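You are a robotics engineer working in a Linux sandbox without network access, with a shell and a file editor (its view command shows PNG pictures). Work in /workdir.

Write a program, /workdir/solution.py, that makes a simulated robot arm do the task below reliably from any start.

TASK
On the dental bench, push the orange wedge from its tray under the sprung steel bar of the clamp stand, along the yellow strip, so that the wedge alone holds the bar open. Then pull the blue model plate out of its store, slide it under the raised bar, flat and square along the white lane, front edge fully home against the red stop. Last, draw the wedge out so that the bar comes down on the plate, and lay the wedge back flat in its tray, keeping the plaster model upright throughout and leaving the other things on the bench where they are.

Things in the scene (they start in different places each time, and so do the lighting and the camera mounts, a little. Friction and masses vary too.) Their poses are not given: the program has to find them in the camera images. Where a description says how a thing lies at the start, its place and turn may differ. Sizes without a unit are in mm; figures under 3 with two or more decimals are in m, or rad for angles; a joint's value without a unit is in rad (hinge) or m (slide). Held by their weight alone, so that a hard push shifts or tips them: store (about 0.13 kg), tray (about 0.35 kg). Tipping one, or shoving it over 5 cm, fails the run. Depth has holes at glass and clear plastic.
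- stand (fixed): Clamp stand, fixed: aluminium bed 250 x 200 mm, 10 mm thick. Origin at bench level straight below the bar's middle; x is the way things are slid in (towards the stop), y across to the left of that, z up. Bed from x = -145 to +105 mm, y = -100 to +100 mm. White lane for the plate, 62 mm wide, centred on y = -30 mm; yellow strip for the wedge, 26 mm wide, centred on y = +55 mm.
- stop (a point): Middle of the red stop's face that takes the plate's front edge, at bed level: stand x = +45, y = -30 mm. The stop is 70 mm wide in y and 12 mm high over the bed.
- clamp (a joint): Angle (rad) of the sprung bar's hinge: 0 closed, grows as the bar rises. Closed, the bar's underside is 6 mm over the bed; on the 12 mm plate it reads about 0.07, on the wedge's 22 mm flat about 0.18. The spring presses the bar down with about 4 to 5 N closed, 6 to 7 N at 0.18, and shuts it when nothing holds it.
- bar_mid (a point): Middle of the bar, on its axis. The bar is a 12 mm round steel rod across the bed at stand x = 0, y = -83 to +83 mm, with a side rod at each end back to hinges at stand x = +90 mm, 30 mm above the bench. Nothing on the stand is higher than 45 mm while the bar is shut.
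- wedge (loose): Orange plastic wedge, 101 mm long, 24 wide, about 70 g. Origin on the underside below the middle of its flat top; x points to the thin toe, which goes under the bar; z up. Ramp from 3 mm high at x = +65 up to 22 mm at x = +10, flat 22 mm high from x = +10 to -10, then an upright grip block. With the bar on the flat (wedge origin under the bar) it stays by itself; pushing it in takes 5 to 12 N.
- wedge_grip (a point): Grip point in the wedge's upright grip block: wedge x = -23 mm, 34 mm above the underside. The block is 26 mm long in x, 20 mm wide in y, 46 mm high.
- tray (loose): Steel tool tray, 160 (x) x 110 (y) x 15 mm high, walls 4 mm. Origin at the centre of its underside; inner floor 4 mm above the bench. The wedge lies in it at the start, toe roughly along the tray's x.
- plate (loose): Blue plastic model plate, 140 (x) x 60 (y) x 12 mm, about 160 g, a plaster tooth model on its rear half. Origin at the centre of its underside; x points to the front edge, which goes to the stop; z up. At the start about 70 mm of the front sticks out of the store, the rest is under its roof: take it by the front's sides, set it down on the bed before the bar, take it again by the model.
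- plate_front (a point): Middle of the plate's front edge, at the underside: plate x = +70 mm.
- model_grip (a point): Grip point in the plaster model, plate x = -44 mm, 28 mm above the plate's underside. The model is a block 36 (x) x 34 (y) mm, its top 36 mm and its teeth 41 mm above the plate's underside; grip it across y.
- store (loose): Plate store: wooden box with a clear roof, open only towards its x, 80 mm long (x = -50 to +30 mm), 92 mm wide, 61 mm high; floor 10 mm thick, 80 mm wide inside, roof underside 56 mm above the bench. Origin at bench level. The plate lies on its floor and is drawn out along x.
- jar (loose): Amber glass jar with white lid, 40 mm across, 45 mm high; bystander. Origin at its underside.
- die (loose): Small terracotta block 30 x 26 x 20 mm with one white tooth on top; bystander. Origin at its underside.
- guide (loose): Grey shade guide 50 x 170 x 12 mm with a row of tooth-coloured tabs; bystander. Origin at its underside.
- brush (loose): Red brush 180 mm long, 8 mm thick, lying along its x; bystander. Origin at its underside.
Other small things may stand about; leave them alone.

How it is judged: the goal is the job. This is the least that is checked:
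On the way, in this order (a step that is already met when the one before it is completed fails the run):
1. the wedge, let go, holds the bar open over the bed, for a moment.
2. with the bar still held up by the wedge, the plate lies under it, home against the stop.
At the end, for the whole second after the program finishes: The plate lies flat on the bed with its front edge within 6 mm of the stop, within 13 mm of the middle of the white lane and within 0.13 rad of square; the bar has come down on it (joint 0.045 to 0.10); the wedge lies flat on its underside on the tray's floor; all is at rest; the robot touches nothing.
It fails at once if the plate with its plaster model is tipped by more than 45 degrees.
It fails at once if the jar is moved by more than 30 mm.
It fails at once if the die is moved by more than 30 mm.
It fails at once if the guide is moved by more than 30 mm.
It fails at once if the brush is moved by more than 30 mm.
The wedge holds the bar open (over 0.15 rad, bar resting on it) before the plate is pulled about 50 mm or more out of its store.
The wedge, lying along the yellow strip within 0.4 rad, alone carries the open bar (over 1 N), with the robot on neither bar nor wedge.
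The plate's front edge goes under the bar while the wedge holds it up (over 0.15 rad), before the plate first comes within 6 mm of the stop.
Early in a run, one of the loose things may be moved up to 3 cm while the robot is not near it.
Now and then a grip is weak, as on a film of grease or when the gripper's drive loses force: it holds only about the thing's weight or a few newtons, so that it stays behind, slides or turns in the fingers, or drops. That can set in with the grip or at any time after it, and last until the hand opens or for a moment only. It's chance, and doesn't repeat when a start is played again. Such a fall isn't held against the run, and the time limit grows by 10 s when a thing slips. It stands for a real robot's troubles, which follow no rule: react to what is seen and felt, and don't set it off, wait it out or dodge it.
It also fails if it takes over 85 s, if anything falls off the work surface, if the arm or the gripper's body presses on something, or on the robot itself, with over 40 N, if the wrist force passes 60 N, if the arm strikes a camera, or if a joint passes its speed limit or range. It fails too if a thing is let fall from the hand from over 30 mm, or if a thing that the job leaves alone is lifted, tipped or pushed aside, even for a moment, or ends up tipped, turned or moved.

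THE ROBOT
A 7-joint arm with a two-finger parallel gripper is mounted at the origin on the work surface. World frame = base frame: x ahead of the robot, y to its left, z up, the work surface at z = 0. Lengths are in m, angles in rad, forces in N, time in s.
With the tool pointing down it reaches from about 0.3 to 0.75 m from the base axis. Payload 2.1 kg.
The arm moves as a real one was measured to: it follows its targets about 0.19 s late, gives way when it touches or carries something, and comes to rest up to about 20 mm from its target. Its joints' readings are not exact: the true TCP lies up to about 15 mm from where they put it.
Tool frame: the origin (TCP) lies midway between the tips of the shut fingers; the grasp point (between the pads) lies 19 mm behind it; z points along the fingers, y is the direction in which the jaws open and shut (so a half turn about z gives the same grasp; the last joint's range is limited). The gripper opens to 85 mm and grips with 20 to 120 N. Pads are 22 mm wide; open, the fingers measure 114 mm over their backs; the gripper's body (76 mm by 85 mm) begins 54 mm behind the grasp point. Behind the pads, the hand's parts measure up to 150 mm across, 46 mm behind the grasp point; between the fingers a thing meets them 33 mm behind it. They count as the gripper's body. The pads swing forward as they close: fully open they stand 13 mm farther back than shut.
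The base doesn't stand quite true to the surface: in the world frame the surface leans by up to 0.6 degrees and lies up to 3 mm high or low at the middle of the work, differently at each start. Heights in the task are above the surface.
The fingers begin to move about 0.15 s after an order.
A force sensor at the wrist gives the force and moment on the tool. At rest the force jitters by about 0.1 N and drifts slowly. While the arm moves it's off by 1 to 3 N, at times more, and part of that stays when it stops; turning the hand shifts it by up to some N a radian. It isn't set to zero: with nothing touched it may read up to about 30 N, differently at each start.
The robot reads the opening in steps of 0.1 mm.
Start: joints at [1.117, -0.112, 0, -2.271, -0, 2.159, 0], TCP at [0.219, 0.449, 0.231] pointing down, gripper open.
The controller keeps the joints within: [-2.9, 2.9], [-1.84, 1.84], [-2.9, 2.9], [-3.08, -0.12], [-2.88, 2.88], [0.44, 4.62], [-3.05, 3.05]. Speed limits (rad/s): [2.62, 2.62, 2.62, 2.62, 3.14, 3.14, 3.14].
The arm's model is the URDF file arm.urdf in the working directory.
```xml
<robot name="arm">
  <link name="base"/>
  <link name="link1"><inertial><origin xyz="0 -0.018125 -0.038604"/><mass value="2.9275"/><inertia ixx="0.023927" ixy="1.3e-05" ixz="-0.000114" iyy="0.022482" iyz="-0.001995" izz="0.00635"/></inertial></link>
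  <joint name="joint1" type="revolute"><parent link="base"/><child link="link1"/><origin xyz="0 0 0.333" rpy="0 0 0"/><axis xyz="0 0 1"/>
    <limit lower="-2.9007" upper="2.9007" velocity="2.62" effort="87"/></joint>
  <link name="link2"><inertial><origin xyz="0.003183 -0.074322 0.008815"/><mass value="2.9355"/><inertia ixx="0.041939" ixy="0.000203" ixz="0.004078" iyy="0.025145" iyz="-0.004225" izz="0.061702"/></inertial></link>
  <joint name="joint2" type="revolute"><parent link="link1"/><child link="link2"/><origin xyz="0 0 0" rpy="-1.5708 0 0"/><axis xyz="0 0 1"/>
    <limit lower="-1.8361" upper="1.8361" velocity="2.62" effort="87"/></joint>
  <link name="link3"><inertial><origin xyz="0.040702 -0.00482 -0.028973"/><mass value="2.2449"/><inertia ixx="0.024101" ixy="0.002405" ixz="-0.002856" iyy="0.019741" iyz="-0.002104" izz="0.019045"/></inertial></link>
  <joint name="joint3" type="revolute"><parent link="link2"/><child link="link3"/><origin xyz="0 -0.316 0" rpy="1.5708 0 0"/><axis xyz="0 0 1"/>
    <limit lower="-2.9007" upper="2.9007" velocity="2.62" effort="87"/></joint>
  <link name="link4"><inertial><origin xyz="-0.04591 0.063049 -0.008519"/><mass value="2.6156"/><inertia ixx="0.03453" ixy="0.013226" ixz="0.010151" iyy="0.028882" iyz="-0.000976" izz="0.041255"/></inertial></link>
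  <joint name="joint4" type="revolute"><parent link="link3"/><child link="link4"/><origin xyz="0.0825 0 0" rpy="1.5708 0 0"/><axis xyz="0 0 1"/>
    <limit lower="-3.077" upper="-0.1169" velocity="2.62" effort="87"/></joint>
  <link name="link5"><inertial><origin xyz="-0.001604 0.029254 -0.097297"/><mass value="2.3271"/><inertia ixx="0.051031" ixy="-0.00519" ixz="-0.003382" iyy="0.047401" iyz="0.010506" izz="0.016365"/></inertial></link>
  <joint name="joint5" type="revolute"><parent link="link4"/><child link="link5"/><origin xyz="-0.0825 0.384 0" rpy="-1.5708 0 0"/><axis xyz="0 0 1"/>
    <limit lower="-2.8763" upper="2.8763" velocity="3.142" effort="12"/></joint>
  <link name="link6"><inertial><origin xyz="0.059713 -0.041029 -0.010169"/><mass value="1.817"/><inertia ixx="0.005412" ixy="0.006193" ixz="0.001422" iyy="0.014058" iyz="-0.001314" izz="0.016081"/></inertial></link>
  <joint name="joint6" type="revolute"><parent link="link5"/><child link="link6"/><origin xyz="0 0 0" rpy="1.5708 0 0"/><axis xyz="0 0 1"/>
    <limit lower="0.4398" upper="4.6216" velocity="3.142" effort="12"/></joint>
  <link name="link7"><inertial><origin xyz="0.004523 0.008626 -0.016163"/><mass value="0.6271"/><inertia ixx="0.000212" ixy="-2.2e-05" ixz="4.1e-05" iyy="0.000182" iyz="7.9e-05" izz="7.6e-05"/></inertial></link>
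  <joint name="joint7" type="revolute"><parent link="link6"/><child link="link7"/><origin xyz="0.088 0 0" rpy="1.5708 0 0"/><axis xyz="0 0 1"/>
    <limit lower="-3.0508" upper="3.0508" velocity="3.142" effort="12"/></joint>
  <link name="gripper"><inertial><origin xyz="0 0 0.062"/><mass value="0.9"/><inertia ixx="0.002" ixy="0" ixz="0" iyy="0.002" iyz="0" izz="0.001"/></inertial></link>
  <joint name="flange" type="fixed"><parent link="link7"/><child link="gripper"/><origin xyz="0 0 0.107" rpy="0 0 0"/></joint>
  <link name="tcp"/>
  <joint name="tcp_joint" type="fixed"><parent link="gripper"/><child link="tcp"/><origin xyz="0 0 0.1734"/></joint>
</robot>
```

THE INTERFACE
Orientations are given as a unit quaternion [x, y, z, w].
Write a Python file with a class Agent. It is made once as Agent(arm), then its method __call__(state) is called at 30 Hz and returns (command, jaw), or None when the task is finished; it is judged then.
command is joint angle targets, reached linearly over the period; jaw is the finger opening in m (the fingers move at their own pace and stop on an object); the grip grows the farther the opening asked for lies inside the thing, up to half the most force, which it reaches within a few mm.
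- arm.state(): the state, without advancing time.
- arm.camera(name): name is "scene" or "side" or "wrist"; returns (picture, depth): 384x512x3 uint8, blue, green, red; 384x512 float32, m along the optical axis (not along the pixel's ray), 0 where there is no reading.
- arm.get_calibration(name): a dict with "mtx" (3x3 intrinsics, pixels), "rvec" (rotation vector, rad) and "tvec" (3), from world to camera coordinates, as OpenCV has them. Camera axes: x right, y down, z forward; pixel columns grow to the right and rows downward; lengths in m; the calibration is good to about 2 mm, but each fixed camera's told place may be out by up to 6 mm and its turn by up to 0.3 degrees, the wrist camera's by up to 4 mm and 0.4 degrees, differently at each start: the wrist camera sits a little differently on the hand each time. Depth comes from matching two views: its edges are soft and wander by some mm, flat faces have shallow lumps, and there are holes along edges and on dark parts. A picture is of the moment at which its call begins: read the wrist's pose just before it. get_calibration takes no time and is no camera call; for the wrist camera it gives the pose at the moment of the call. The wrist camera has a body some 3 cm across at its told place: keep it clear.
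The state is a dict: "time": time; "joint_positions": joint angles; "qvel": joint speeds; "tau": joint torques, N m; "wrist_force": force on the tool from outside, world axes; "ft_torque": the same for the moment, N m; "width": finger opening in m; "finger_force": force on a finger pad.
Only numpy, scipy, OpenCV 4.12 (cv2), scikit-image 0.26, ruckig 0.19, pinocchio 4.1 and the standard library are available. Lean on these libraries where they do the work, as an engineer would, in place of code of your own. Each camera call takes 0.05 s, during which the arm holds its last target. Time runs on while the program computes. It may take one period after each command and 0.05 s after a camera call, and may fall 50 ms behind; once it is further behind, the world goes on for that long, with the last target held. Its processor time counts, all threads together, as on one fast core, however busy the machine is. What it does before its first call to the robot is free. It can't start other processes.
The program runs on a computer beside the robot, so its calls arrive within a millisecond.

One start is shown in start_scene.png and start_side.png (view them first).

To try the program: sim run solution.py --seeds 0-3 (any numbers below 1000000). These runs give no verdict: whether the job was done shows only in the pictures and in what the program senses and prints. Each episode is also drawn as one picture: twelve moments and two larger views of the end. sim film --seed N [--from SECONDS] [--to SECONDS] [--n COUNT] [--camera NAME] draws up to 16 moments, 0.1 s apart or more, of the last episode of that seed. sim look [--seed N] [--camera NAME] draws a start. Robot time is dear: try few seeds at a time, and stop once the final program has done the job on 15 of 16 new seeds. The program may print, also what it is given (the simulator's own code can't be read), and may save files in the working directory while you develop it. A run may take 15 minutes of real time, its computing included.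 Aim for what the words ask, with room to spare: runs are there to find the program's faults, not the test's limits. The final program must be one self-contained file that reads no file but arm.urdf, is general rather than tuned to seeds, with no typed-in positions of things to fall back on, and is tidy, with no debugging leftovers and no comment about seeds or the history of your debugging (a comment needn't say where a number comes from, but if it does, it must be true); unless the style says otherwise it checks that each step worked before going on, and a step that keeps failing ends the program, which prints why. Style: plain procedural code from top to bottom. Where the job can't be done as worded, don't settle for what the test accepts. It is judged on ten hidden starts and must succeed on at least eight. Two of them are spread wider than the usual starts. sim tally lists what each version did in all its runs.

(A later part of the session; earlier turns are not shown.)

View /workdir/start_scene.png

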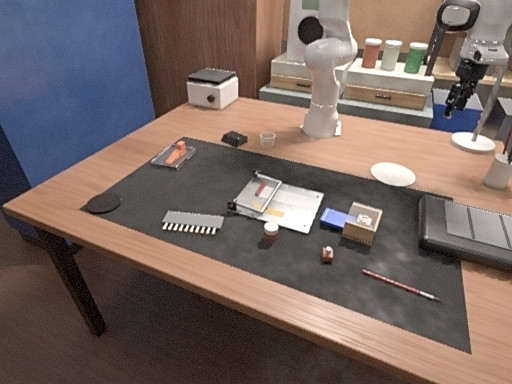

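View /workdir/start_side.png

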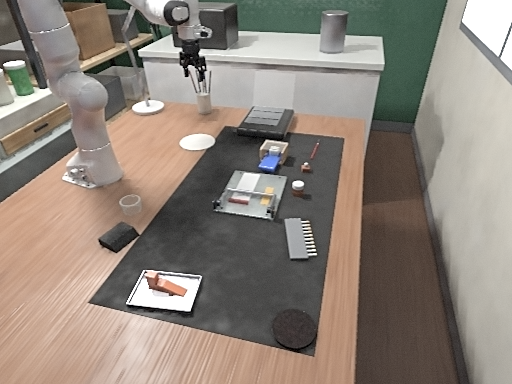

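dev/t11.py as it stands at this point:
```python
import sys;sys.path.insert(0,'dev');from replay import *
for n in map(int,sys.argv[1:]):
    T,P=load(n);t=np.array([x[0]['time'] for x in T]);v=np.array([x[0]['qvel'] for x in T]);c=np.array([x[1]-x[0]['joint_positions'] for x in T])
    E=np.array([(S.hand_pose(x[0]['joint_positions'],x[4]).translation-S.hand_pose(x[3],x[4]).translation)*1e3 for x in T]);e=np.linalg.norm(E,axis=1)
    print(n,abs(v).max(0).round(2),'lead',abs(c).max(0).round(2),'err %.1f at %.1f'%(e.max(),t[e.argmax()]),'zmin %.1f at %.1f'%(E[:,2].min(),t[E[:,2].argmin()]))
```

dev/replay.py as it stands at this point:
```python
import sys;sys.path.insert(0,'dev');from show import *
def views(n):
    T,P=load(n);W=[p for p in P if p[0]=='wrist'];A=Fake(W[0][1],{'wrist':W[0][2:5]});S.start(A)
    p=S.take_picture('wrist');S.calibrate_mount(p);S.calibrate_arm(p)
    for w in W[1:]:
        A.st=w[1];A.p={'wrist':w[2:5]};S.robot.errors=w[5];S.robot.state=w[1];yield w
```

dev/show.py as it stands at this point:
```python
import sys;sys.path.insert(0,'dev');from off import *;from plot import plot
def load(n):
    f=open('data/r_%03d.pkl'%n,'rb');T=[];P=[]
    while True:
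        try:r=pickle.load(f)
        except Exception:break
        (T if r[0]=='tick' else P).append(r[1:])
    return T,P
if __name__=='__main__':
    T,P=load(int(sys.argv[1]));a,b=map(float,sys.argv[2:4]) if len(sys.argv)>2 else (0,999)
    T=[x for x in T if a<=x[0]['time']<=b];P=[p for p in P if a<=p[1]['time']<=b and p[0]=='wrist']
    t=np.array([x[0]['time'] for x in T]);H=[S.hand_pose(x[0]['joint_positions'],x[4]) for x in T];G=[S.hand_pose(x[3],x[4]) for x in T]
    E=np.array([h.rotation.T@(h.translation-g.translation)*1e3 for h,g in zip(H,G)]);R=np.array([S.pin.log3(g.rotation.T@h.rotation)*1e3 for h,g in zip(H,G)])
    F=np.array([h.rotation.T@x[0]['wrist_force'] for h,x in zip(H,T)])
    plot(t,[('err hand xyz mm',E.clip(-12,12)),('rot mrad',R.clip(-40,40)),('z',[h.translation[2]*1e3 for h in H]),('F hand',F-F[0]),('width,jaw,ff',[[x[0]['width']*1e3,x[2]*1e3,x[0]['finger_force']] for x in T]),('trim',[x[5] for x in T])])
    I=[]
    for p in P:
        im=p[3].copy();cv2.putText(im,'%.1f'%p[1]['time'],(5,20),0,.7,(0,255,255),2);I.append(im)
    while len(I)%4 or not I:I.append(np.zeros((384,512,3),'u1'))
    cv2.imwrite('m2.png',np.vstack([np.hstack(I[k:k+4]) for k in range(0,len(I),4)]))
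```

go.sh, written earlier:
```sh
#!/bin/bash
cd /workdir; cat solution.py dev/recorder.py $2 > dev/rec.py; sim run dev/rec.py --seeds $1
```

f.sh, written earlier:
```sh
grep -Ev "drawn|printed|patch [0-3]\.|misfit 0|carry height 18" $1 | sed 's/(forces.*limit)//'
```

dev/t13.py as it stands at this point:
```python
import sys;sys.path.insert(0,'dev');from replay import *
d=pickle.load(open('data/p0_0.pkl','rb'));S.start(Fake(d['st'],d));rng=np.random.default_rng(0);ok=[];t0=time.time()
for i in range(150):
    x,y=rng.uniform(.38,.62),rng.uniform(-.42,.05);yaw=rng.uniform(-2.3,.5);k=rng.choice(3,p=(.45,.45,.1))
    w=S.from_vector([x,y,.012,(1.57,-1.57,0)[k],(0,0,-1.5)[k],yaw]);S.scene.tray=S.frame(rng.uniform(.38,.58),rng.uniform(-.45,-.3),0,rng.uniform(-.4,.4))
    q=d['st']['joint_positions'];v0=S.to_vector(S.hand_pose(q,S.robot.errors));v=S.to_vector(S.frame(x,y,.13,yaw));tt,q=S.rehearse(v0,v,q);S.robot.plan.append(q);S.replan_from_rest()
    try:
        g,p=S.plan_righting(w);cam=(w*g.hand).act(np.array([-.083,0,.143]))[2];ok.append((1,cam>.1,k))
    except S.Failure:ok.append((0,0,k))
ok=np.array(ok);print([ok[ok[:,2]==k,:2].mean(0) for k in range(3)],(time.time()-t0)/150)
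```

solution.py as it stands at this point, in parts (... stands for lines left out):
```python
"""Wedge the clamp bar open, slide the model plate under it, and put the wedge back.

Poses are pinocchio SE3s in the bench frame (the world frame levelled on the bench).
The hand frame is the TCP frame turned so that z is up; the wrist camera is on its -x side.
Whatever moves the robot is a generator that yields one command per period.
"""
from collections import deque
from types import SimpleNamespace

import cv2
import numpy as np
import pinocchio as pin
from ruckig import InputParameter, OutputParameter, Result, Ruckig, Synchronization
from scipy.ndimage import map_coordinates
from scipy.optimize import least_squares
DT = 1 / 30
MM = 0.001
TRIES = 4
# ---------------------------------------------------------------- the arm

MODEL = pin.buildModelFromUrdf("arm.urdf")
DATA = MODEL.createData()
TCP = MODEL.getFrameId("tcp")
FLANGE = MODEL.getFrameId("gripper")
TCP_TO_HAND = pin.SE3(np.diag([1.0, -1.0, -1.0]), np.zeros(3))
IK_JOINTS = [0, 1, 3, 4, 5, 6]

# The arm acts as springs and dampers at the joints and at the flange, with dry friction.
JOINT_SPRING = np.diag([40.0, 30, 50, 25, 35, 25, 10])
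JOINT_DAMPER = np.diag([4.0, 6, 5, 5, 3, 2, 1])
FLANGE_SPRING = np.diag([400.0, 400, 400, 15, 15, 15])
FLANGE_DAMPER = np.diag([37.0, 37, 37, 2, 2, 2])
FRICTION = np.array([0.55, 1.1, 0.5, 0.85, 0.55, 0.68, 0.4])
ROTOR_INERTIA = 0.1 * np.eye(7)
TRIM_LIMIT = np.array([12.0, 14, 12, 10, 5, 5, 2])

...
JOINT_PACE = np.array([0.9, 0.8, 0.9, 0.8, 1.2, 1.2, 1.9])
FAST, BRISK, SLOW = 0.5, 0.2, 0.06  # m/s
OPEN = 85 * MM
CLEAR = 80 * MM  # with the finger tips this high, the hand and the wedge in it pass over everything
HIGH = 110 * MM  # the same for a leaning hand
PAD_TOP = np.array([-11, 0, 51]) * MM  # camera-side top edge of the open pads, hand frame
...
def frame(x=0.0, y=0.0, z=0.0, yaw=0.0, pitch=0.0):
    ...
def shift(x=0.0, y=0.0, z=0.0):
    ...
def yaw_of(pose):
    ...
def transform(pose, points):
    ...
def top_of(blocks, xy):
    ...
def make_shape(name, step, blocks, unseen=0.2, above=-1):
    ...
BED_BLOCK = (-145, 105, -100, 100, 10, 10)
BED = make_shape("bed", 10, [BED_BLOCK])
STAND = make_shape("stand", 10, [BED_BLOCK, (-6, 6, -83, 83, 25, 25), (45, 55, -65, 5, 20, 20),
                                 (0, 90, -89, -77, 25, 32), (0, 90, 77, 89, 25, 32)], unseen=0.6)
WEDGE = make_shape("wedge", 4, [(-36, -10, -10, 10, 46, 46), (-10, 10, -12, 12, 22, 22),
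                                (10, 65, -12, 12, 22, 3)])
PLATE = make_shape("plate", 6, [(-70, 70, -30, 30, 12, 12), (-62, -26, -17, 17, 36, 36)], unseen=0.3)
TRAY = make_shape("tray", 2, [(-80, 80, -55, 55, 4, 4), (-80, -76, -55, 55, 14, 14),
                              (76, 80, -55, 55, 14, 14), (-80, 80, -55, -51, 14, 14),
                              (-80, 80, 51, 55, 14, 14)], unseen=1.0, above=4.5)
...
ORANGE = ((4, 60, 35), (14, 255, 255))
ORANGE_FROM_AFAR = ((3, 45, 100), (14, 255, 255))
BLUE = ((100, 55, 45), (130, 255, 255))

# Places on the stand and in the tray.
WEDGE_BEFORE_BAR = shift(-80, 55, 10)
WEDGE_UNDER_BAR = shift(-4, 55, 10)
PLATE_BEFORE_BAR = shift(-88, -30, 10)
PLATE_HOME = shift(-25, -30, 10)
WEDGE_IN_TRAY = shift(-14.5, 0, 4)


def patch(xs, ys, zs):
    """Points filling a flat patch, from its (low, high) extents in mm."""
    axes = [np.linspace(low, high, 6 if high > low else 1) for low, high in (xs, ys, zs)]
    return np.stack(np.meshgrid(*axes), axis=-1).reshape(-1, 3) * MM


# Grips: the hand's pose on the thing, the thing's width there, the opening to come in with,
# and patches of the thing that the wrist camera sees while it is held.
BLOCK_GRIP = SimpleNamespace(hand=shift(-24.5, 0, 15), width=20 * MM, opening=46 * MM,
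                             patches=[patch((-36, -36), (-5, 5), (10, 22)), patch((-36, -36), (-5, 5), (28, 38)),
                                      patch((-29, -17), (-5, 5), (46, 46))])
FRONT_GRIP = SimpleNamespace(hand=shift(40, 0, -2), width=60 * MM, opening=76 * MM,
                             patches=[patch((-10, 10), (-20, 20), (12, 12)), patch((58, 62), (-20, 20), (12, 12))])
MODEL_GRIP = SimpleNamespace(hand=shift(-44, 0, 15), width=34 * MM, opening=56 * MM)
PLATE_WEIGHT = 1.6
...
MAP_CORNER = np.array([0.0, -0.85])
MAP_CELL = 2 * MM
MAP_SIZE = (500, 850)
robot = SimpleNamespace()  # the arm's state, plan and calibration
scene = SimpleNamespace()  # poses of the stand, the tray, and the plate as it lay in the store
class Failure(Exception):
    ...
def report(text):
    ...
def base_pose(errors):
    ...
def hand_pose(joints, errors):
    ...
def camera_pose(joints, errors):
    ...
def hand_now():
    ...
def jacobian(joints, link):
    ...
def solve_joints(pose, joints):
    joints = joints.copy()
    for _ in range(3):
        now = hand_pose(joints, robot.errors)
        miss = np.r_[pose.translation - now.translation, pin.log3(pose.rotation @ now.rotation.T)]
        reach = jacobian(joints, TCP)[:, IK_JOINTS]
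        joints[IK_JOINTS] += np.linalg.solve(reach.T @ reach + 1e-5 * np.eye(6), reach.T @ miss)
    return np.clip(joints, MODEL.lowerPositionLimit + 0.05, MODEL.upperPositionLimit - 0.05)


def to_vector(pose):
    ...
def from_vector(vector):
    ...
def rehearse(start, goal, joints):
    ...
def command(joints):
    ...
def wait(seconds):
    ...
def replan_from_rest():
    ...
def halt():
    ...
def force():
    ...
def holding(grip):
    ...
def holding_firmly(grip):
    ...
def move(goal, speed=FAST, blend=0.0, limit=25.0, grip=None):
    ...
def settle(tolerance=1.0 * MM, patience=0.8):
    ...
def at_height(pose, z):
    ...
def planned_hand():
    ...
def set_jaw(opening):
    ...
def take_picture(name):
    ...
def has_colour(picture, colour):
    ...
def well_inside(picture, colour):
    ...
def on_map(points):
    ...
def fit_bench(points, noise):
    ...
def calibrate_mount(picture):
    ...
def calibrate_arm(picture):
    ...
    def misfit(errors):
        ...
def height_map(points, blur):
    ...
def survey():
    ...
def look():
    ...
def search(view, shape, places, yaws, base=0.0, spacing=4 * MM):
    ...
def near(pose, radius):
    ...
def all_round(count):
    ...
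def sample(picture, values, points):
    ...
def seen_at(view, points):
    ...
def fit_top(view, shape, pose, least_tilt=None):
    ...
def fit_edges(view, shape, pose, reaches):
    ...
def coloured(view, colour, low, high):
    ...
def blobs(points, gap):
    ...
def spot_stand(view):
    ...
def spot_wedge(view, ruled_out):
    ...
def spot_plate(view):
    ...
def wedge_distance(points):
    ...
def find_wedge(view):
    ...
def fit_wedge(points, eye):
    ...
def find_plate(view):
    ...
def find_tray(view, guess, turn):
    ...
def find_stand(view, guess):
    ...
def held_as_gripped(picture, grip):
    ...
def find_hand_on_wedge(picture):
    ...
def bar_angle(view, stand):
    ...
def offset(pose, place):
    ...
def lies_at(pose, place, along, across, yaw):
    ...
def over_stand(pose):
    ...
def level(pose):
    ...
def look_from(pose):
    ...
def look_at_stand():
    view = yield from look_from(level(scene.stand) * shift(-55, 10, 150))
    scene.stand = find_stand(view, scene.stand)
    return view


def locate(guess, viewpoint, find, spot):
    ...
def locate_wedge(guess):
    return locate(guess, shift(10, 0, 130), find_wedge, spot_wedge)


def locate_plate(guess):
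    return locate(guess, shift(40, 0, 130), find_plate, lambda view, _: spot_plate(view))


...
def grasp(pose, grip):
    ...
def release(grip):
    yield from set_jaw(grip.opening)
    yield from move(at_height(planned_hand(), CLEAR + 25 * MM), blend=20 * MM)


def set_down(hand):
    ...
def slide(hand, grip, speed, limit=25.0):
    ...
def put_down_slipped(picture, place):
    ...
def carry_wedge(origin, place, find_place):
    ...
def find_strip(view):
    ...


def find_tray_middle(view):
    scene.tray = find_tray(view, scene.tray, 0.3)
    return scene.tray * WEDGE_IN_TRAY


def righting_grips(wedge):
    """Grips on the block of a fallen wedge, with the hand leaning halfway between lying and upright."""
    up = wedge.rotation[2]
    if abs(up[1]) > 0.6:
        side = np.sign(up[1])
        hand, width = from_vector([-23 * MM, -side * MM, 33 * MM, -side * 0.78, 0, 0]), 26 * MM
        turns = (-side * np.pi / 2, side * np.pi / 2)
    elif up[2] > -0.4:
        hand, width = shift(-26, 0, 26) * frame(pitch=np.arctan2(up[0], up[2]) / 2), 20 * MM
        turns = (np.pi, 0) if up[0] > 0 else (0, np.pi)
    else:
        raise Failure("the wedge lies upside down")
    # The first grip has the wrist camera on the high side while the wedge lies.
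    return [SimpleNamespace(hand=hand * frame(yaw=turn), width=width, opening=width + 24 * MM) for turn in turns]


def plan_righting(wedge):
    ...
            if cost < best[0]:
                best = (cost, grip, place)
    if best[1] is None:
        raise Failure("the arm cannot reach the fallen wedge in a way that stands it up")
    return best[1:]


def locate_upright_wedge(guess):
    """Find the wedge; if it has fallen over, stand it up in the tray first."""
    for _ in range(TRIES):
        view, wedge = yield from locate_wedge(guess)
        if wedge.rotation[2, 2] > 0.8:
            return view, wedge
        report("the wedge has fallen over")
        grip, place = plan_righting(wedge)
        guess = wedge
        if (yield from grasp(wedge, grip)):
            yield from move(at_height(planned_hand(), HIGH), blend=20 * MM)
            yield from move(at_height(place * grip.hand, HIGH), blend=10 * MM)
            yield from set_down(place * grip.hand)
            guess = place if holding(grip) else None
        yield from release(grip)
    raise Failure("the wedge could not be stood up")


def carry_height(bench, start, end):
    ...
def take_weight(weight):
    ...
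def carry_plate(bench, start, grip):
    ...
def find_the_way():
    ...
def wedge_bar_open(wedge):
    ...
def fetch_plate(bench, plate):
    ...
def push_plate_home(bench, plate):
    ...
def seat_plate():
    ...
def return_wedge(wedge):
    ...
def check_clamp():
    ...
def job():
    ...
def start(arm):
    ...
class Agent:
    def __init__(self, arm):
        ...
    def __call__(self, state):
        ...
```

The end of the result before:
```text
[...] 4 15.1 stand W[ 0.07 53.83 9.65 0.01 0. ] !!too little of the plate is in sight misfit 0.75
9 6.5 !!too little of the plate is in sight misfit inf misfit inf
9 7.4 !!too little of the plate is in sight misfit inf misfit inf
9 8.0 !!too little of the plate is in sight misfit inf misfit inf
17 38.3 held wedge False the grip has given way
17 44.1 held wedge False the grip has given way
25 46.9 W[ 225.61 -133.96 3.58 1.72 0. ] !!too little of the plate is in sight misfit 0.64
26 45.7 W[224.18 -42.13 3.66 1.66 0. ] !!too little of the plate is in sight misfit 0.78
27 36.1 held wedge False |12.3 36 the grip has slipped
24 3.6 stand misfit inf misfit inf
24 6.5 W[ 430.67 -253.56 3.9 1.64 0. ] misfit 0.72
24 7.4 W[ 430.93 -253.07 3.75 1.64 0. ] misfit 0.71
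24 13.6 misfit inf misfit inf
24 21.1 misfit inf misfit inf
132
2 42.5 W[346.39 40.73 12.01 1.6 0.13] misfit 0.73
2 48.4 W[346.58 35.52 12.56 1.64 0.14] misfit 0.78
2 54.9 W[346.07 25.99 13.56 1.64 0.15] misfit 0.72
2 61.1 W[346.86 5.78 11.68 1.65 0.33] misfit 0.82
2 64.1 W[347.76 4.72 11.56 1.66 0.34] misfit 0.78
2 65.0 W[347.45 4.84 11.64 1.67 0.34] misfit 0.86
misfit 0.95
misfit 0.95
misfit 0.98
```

```bash
cd /workdir; cat > dev/injA.py <<'E'

def job():
    wedge = yield from find_the_way()
    side = 1 if int(wedge.translation[0] * 1e3) % 2 else -1
    lying = scene.stand * shift(-90, -10, 10) * from_vector([0, 0, 0.0125, side * 1.57, 0, 0.5 * side])
    grip = righting_grips(lying)[0]
    print('side', side)
    yield from grasp(wedge, grip)
    yield from move(at_height(planned_hand(), HIGH))
    yield from move(at_height(lying * grip.hand, HIGH))
    yield from set_down(lying * grip.hand)
    yield from release(grip)
    yield from look_from(scene.stand * shift(-100, 55, 100))
    report('toppled')
    view, wedge = yield from locate_upright_wedge(None)
    report(f"upright {np.round(offset(wedge, scene.tray), 2).tolist()}")
E
dev/go.sh 30-32 dev/injA.py > log4.txt; bash dev/f.sh log4.txt; grep drawn log4.txt; python3 dev/t11.py 29 30 31
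```

```text
seed 30: ran (7.32 s, 0.31 s of it while the program computed)
  peaks : {'wrist_N': 1.0, 'joint_speed': 0.46}
    record 31
    side 1
      5.9 s  giving up: the arm cannot reach [ 0.45 -0.47  0.08]
seed 31: ran (6.62 s, 0.31 s of it while the program computed)
  peaks : {'wrist_N': 1.11, 'joint_speed': 0.61}
    record 30
    side 1
      5.2 s  giving up: the arm cannot reach [ 0.41 -0.38  0.08]
seed 32: ran (6.82 s, 0.28 s of it while the program computed)
  peaks : {'wrist_N': 0.95, 'joint_speed': 0.61}
    record 29
    side 1
      5.4 s  giving up: the arm cannot reach [ 0.38 -0.28  0.08]
3 run
seed 30 drawn, picture: /workdir/pics/film_42_30.png
seed 31 drawn, picture: /workdir/pics/film_42_31.png
seed 32 drawn, picture: /workdir/pics/film_42_32.png
29 [0.6  0.37 0.   0.35 0.02 0.16 1.9 ] lead [0.14 0.11 0.01 0.12 0.02 0.06 0.43] err 3.3 at 0.8 zmin -3.1 at 0.8
30 [0.7  0.47 0.01 0.47 0.03 0.16 1.9 ] lead [0.16 0.14 0.02 0.15 0.02 0.06 0.43] err 3.3 at 0.8 zmin -3.1 at 0.8
31 [0.71 0.46 0.   0.67 0.03 0.23 1.45] lead [0.16 0.14 0.02 0.21 0.02 0.09 0.34] err 3.4 at 0.8 zmin -3.1 at 0.8
```

```bash
cd /workdir; python3 - <<'E'
exec(open('dev/ed.py').read())
rep("IK_JOINTS = [0, 1, 3, 4, 5, 6]\n","POSTURE = np.diag([0, 0, 1.0, 0, 0.3, 0, 0])  # the spare freedom keeps joints 3 and 5 near zero\n")
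between("        reach = jacobian(joints, TCP)[:, IK","    return np.clip(joints, MODEL",'''        reach = jacobian(joints, TCP)
        joints += np.linalg.solve(reach.T @ reach + 1e-5 * (POSTURE + 0.3 * np.eye(7)),
                                  reach.T @ miss - 1e-5 * POSTURE @ joints)
''')
save()
E
cat > dev/t13.py <<'E'
import sys;sys.path.insert(0,'dev');from replay import *
from multiprocessing import Pool
def run(w5):
  S.POSTURE[4,4]=w5
  d=pickle.load(open('data/p0_0.pkl','rb'));S.start(Fake(d['st'],d));rng=np.random.default_rng(0);ok=[];t0=time.time()
  for i in range(120):
    x,y=rng.uniform(.38,.62),rng.uniform(-.42,.05);yaw=rng.uniform(-2.3,.5);k=rng.choice(3,p=(.45,.45,.1))
    w=S.from_vector([x,y,.012,(1.57,-1.57,0)[k],(0,0,-1.5)[k],yaw]);S.scene.tray=S.frame(rng.uniform(.38,.58),rng.uniform(-.45,-.3),0,rng.uniform(-.4,.4))
    q=d['st']['joint_positions'];v0=S.to_vector(S.hand_pose(q,S.robot.errors));v=S.to_vector(S.frame(x,y,.13,yaw));tt,q=S.rehearse(v0,v,q);S.robot.plan.append(q);S.replan_from_rest()
    try:
        g,p=S.plan_righting(w);cam=(w*g.hand).act(np.array([-.083,0,.143]))[2];T=0;st=v
        for pose in (S.at_height(w*g.hand,.08),w*g.hand,S.at_height(w*g.hand,.11),S.at_height(p*g.hand,.11),p*g.hand):
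            go=S.to_vector(pose);t,q=S.rehearse(st,go,q);T+=t;st=go
        t,q=S.rehearse(st,S.to_vector(S.at_height(p*g.hand,.105)),q);t2,q=S.rehearse(S.to_vector(S.at_height(p*g.hand,.105)),S.to_vector(p*S.shift(10,0,130)),q)
        ok.append((1,cam>.1,T,np.isfinite(t+t2)))
    except S.Failure:ok.append((0,0,np.nan,0))
  ok=np.array(ok);return w5,np.nanmean(ok,0),np.nanmax(ok[:,2]),(time.time()-t0)/120
for r in Pool(4).map(run,(0.03,.3,1,3)):print(r)
E
OMP_NUM_THREADS=1 python3 dev/t13.py
```

```text
(0.03, array([0.817, 0.758, 7.703, 0.542]), np.float64(23.550265768534583), 0.1885985533396403)
(0.3, array([0.808, 0.767,   inf, 0.558]), np.float64(inf), 0.18416425585746765)
(1, array([0.767, 0.733, 8.812, 0.592]), np.float64(27.56656278851538), 0.18251620928446452)
(3, array([0.692, 0.617, 9.547, 0.658]), np.float64(20.47301470896906), 0.17705162564913432)
```

```bash
cd /workdir; python3 - <<'E'
exec(open('dev/ed.py').read())
between("POSTURE = np","\n\n# The arm acts","IK_JOINTS = [0, 1, 3, 4, 5, 6]")
between("        reach = jacobian(joints, TCP)\n","    return np.clip(joints, MODEL",'''        reach = jacobian(joints, TCP)[:, IK_JOINTS]
        joints[IK_JOINTS] += np.linalg.solve(reach.T @ reach + 1e-5 * np.eye(6), reach.T @ miss)
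''')
between("def righting_grips","def locate_upright_wedge",'''def righting_grip(wedge):
    """For a fallen wedge: the hand's pose on its block, the block's width there, and how to stand it.

    The hand leans one way while the wedge lies and the other way once it stands. From its side
    the wedge is stood on one edge of its underside and settles the last bit by itself.
    """
    up = wedge.rotation[2]
    if abs(up[1]) > 0.6:
        side = np.sign(up[1])
        hand = from_vector([-23 * MM, -4 * MM * side, 35 * MM, -1.1 * side, 0, 0]) * frame(yaw=np.pi / 2)
        return hand, 26 * MM, from_vector([0, 0, 3.5 * MM, 0.3 * side, 0, 0])
    if up[2] > -0.4:
        return shift(-26, 0, 26) * frame(pitch=np.arctan2(up[0], up[2]) / 2), 20 * MM, frame()
    raise Failure("the wedge lies upside down")


def plan_righting(wedge):
    """The grip and the place in the tray with which the arm stands a fallen wedge up most easily."""
    hand, width, stance = righting_grip(wedge)
    best = (np.inf, None, None)
    for hand_turn, tray_turn in product((0, np.pi), repeat=2):
        grip = SimpleNamespace(hand=hand * frame(yaw=hand_turn), width=width, opening=width + 24 * MM)
        place = scene.tray * frame(yaw=tray_turn) * WEDGE_IN_TRAY * stance
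        pick, put = wedge * grip.hand, place * grip.hand
        cost, start, joints = 0.0, robot.path.current_position, robot.plan[-1]
        for pose in (at_height(pick, CLEAR), pick, at_height(pick, HIGH), at_height(put, HIGH), put,
                     at_height(put, HIGH), level(place) * WEDGE_VIEWPOINT):
            goal = to_vector(pose)
            time, joints = rehearse(start, goal, joints)
            cost, start = cost + time + 100 * abs(offset(from_vector(goal), pose)[3]), goal
        if cost < best[0]:
            best = (cost, grip, place)
    if best[1] is None:
        raise Failure("the arm cannot reach the fallen wedge in a way that stands it up")
    return best[1:]


''')
rep("from collections import deque\n","from collections import deque\nfrom itertools import product\n")
rep("shift(10, 0, 130)","WEDGE_VIEWPOINT");rep("shift(40, 0, 130)","PLATE_VIEWPOINT");rep("shift(-55, 10, 150)","STAND_VIEWPOINT")
rep("WEDGE_IN_TRAY = shift(-14.5, 0, 4)\n","""WEDGE_IN_TRAY = shift(-14.5, 0, 4)

# Where the hand goes, over each thing, for the wrist camera to see all of it.
STAND_VIEWPOINT = shift(-55, 10, 150)
WEDGE_VIEWPOINT = shift(10, 0, 130)
PLATE_VIEWPOINT = shift(40, 0, 130)
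""")
rep("at_height(planned_hand(), CLEAR + 25 * MM), blend=20 * MM)","at_height(planned_hand(), HIGH), blend=25 * MM)")
save()
E
sed -i '/S.POSTURE/d; s/default_rng(0)/default_rng(w5)/; s/(0.03,.3,1,3)/(0,1,2,3)/' dev/t13.py; OMP_NUM_THREADS=1 python3 dev/t13.py
```

```text
(0, array([0.842, 0.2  , 6.231, 0.8  ]), np.float64(22.292668296214206), 0.24097256263097128)
(1, array([0.833, 0.25 , 6.426, 0.758]), np.float64(25.481853681992767), 0.2502750853697459)
(2, array([0.842, 0.333, 6.526, 0.733]), np.float64(22.3360134082328), 0.23770667513211569)
(3, array([0.783, 0.242, 5.936, 0.683]), np.float64(16.40786649334615), 0.2393437683582306)
```

```bash
cd /workdir; cat > dev/injA.py <<'E'

def job():
    wedge = yield from find_the_way()
    rng = np.random.default_rng(int(wedge.translation[0] * 1e2))
    for _ in range(30):
        side = rng.choice((-1, 1))
        lying = scene.stand * shift(-85, -10, 10) * from_vector([0, 0, 0.0125, side * 1.57, 0, rng.uniform(-1.2, 1.2)])
        hand, width, _ = righting_grip(lying)
        grip = SimpleNamespace(hand=hand * frame(yaw=rng.choice((0, np.pi))), width=width, opening=.05)
        st, q, T = robot.path.current_position, robot.plan[-1], 0
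        up = wedge * from_vector([0, 0, 0, 0.2 * side, 0, 0])
        grip0 = SimpleNamespace(hand=from_vector([-.023, -.002 * side, .034, -.8 * side, 0, 0]) * frame(yaw=rng.choice((-1, 1)) * np.pi / 2), width=width, opening=.05)
        for p in (at_height(wedge * grip0.hand, CLEAR), wedge * grip0.hand, at_height(wedge * grip0.hand, HIGH), at_height(lying * grip0.hand, HIGH), lying * grip0.hand, at_height(lying * grip0.hand, HIGH), scene.stand * shift(-100, 55, 100)):
            t, q = rehearse(st, to_vector(p), q); st = to_vector(p); T += t
        if T < 9: break
    print('side', side, T)
    yield from grasp(wedge, grip0)
    yield from move(at_height(planned_hand(), HIGH))
    yield from move(at_height(lying * grip0.hand, HIGH))
    yield from set_down(lying * grip0.hand)
    yield from release(grip0)
    yield from look_from(scene.stand * shift(-100, 55, 100))
    report('toppled')
    view, wedge = yield from locate_upright_wedge(None)
    report(f"upright {np.round(offset(wedge, scene.tray), 2).tolist()}")
E
dev/go.sh 30-32 dev/injA.py > log4.txt; bash dev/f.sh log4.txt; grep drawn log4.txt; python3 dev/t11.py 32 33 34
```

```text
seed 30: ran (7.35 s, 0.33 s of it while the program computed)
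  peaks : {'wrist_N': 1.0, 'joint_speed': 0.47}
    record 33
    side -1 inf
      5.8 s  giving up: the arm cannot reach [ 0.45 -0.47  0.08]
seed 31: ran (31.26 s, 0.36 s of it while the program computed)
  peaks : {'wrist_N': 5.02, 'joint_speed': 0.61}
    record 34
    side -1 7.038403787987677
     17.8 s  toppled
     18.8 s  the wedge has fallen over
     29.9 s  upright [-16.74, -0.75, 3.92, -0.04, 0.0]
seed 32: ran (33.98 s, 0.25 s of it while the program computed)
  peaks : {'wrist_N': 2.37, 'joint_speed': 0.61}
    record 32
    side -1 8.30392590544501
     19.2 s  toppled
     20.2 s  the wedge has fallen over
     32.6 s  upright [17.34, -0.01, 3.5, 3.12, 0.0]
3 run
seed 30 drawn, picture: /workdir/pics/film_45_30.png
seed 31 drawn, picture: /workdir/pics/film_45_31.png
seed 32 drawn, picture: /workdir/pics/film_45_32.png
32 [0.6  0.64 0.01 0.72 1.12 0.82 1.9 ] lead [0.14 0.2  0.02 0.25 0.24 0.21 0.43] err 4.7 at 24.5 zmin -3.4 at 24.5
33 [0.71 0.46 0.01 0.67 0.03 0.22 1.48] lead [0.16 0.14 0.02 0.21 0.02 0.09 0.34] err 3.4 at 0.7 zmin -3.1 at 0.7
34 [0.7  0.58 0.01 0.8  0.77 0.93 1.9 ] lead [0.16 0.19 0.02 0.25 0.18 0.24 0.43] err 4.7 at 28.0 zmin -3.1 at 0.7
```

View /workdir/pics/film_45_31.png

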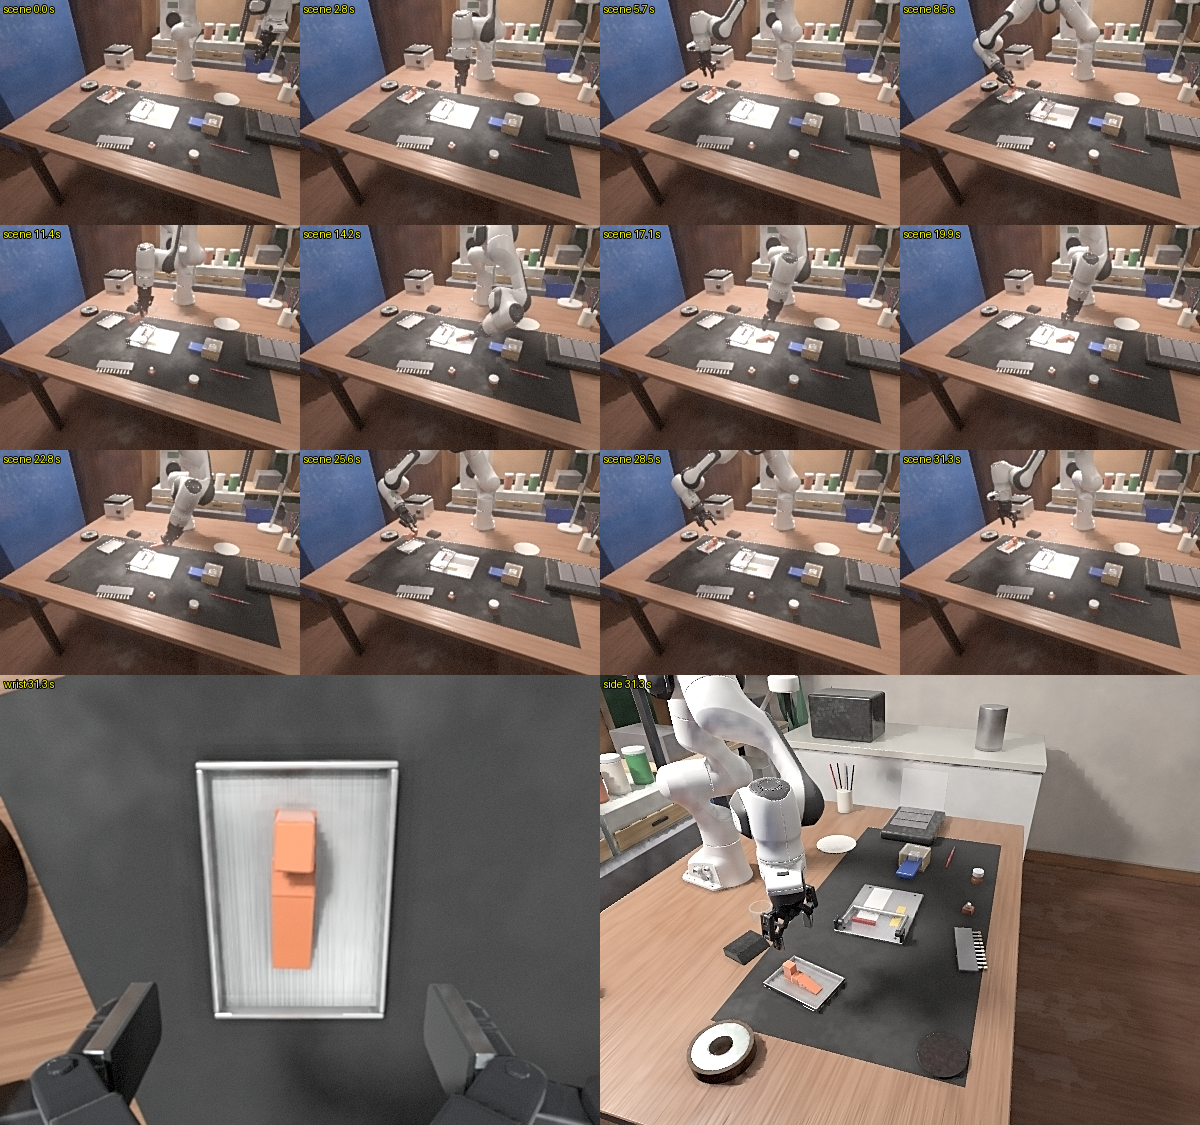

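```bash
cd /workdir; cat > dev/injB.py <<'E'

# slacken grip number N, D seconds after it closed, for L seconds (or until the hand opens)
_CASES = [(1, 1.7, 99, .00005), (2, 3.2, 99, .0001), (4, 3.5, 0.25, .00002), (2, 1.3, 99, .0001)]
_I = SimpleNamespace(n=0, t=None, on=False, case=None)
_call = Agent.__call__
def _wrapped(s, st):
    if _I.on and st['width'] > robot.jaw + .005: st = dict(st, finger_force=59.0)
    return _call(s, st)
Agent.__call__ = _wrapped
def _inject(st, r):
    if _I.case is None:
        n = len([f for f in _os.listdir('data') if f.startswith('inj')])
        while True:
            try: open('data/inj%d' % n, 'x'); break
            except FileExistsError: n += 1
        _I.case = _CASES[n % len(_CASES)]; print('case', _I.case)
    N, D, L, inside = _I.case
    closed = min(abs(r[1] - w) for w in (.01, .05, .024)) < 1e-6
    if closed and _I.t is None: _I.n += 1; _I.t = st['time']
    if not closed: _I.t = None
    _I.on = closed and _I.n == N and D < st['time'] - _I.t < D + L and not getattr(_I, 'gone', False)
    return (r[0], r[1] + .01 - inside) if _I.on else r
E
dev/go.sh 33-36 dev/injB.py > log5.txt; bash dev/f.sh log5.txt; grep drawn log5.txt
```

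```text
seed 33: ran (49.7 s, 0.88 s of it while the program computed)
  peaks : {'wrist_N': 9.42, 'joint_speed': 0.6}
    record 37
    case (2, 3.2, 99, 0.0001)
     16.8 s  wedge [2.33, -0.38, -0.23, -0.01, 0.0]
     16.8 s  the wedge holds the bar open at 0.17 rad
     27.8 s  plate [-62.54, 0.81, -0.12, -0.01, 0.0]
     35.7 s  plate [0.01, 0.5, -0.19, -0.01, 0.0]
     35.7 s  the plate is home against the stop
     45.9 s  wedge [1.08, 1.0, -0.21, -0.01, 0.0]
     45.9 s  the wedge lies in its tray
     48.3 s  done: bar at 0.062 rad, plate -0.1 mm from the stop, 0.8 mm and -0.005 rad off the lane
seed 34: ran (48.63 s, 0.88 s of it while the program computed)
  peaks : {'wrist_N': 9.32, 'joint_speed': 0.6}
    record 36
    case (4, 3.5, 0.25, 2e-05)
     15.9 s  wedge [2.35, -0.32, -0.18, 0.0, 0.0]
     15.9 s  the wedge holds the bar open at 0.17 rad
     28.4 s  plate [-62.91, -0.62, -0.34, -0.0, 0.0]
     34.6 s  plate [0.29, -0.45, -0.3, -0.0, 0.0]
     34.6 s  the plate is home against the stop
     44.9 s  wedge [-0.33, -0.07, -0.55, -0.01, 0.0]
     44.9 s  the wedge lies in its tray
     47.2 s  done: bar at 0.062 rad, plate -0.0 mm from the stop, -0.5 mm and -0.008 rad off the lane
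seed 35: ran (50.59 s, 0.91 s of it while the program computed)
  peaks : {'wrist_N': 7.86, 'joint_speed': 0.61}
    record 35
    case (1, 1.7, 99, 5e-05)
     15.0 s  wedge [-1.77, -1.67, 0.15, -0.01, 0.0]
     15.0 s  the wedge holds the bar open at 0.17 rad
     25.6 s  plate [-62.59, -0.36, -0.13, 0.01, 0.0]
     33.0 s  plate [0.13, 1.0, -0.23, 0.01, 0.0]
     33.0 s  the plate is home against the stop
     35.7 s  the grip has given way
     37.5 s  wedge [-20.25, 308.39, 5.85, -1.07, 0.0]
     47.1 s  wedge [0.13, 0.65, -0.33, -0.01, 0.0]
     47.1 s  the wedge lies in its tray
     49.1 s  done: bar at 0.063 rad, plate 0.2 mm from the stop, 1.0 mm and 0.008 rad off the lane
seed 36: ran (52.68 s, 0.92 s of it while the program computed)
  peaks : {'wrist_N': 8.7, 'joint_speed': 0.6}
    record 38
    case (2, 1.3, 99, 0.0001)
     16.0 s  wedge [1.72, 0.2, -0.25, -0.0, 0.0]
     16.0 s  the wedge holds the bar open at 0.17 rad
     22.3 s  patch 5.0 36
     26.2 s  plate [-62.85, 1.1, -0.29, -0.01, 0.0]
     31.3 s  plate [-62.97, 2.27, -0.25, -0.01, 0.0]
     39.0 s  plate [0.73, 2.03, -0.19, 0.0, 0.0]
     39.0 s  the plate is home against the stop
     49.0 s  wedge [1.45, 1.22, -0.49, 0.01, 0.0]
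     49.0 s  the wedge lies in its tray
     51.2 s  done: bar at 0.057 rad, plate -0.7 mm from the stop, 2.5 mm and 0.008 rad off the lane
4 run
seed 33 drawn, picture: /workdir/pics/film_49_33.png
seed 34 drawn, picture: /workdir/pics/film_49_34.png
seed 35 drawn, picture: /workdir/pics/film_49_35.png
seed 36 drawn, picture: /workdir/pics/film_49_36.png
```

```bash
cd /workdir; cat > dev/t17.py <<'E'
import sys;sys.path.insert(0,'dev');from replay import *
for n in (35,36,37,38):
    T,P=load(n);k=[x for x in T if min(abs(x[2]-w) for w in (.01,.05,.024,.046,.056,.076,.085))>1e-6];print(n,[(round(x[0]['time'],1),round(x[0]['width']*1e3,1),round(x[0]['finger_force'],1)) for x in k[::8]][:9])
E
python3 dev/t17.py; python3 dev/show.py 38 17 40
```

View /workdir/m.png

```text
35 [(8.5, 19.2, 59.6), (8.8, 20.0, 59.0), (9.1, 20.0, 59.0), (9.3, 20.0, 59.0), (9.6, 20.0, 59.0), (9.9, 20.0, 59.0), (10.2, 20.0, 59.0), (10.5, 20.0, 59.0), (10.7, 20.0, 59.0)]
36 [(40.0, 19.2, 59.6)]
37 [(23.8, 58.0, 66.3), (24.1, 60.0, 59.0), (24.4, 60.0, 59.0), (24.6, 60.0, 59.0), (24.9, 60.0, 59.0), (25.1, 60.0, 59.0), (25.4, 60.0, 59.0), (25.7, 60.0, 59.0), (25.9, 60.0, 59.0)]
38 [(20.7, 57.9, 66.3), (20.9, 60.0, 59.0), (21.2, 60.0, 59.0), (21.5, 60.0, 59.0), (21.7, 60.0, 59.0), (22.0, 60.0, 59.0), (22.3, 60.0, 59.0), (22.6, 60.0, 59.0), (22.9, 60.0, 59.0)]
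```

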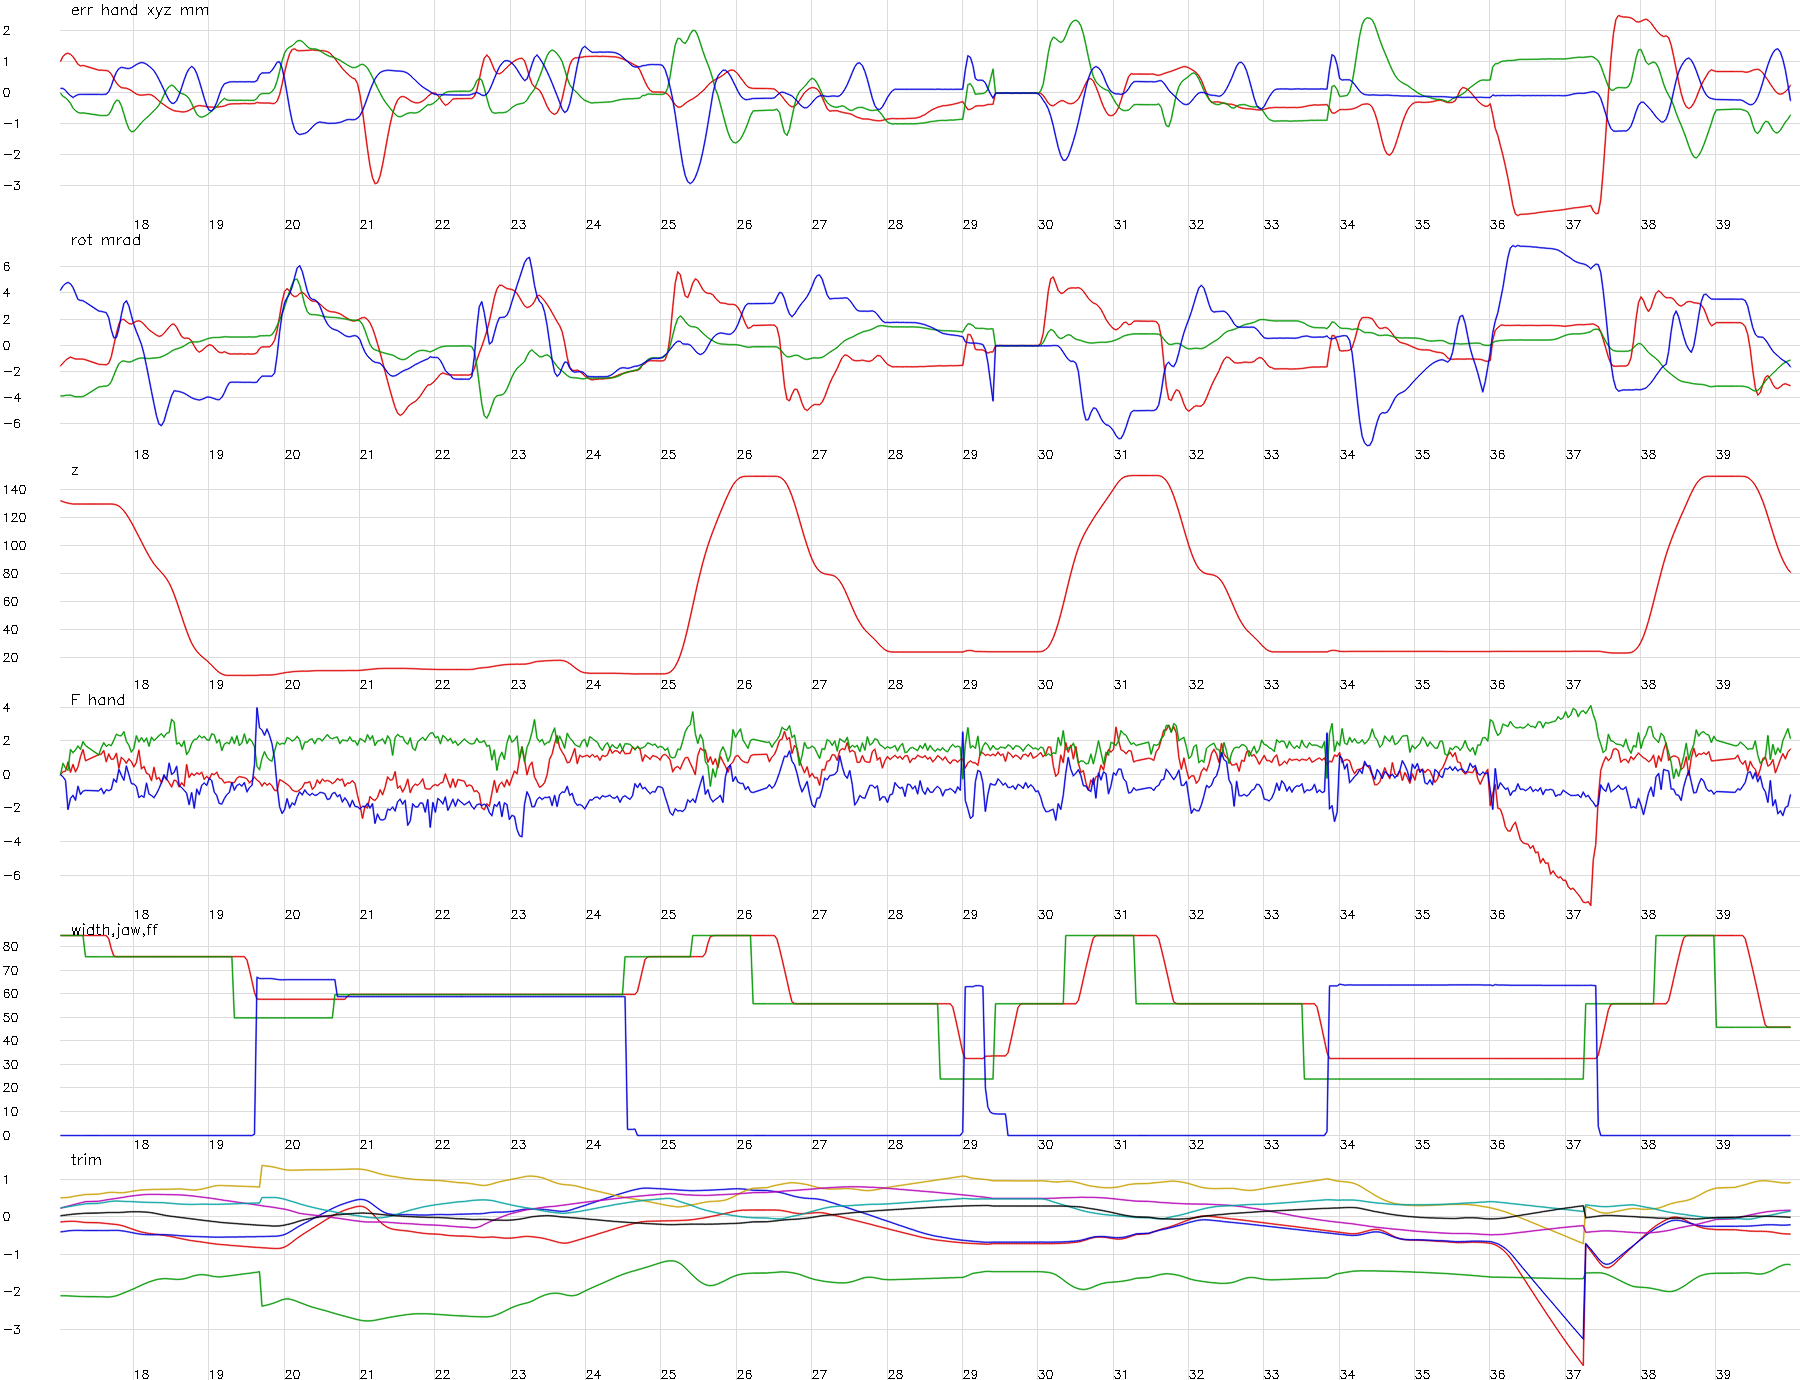

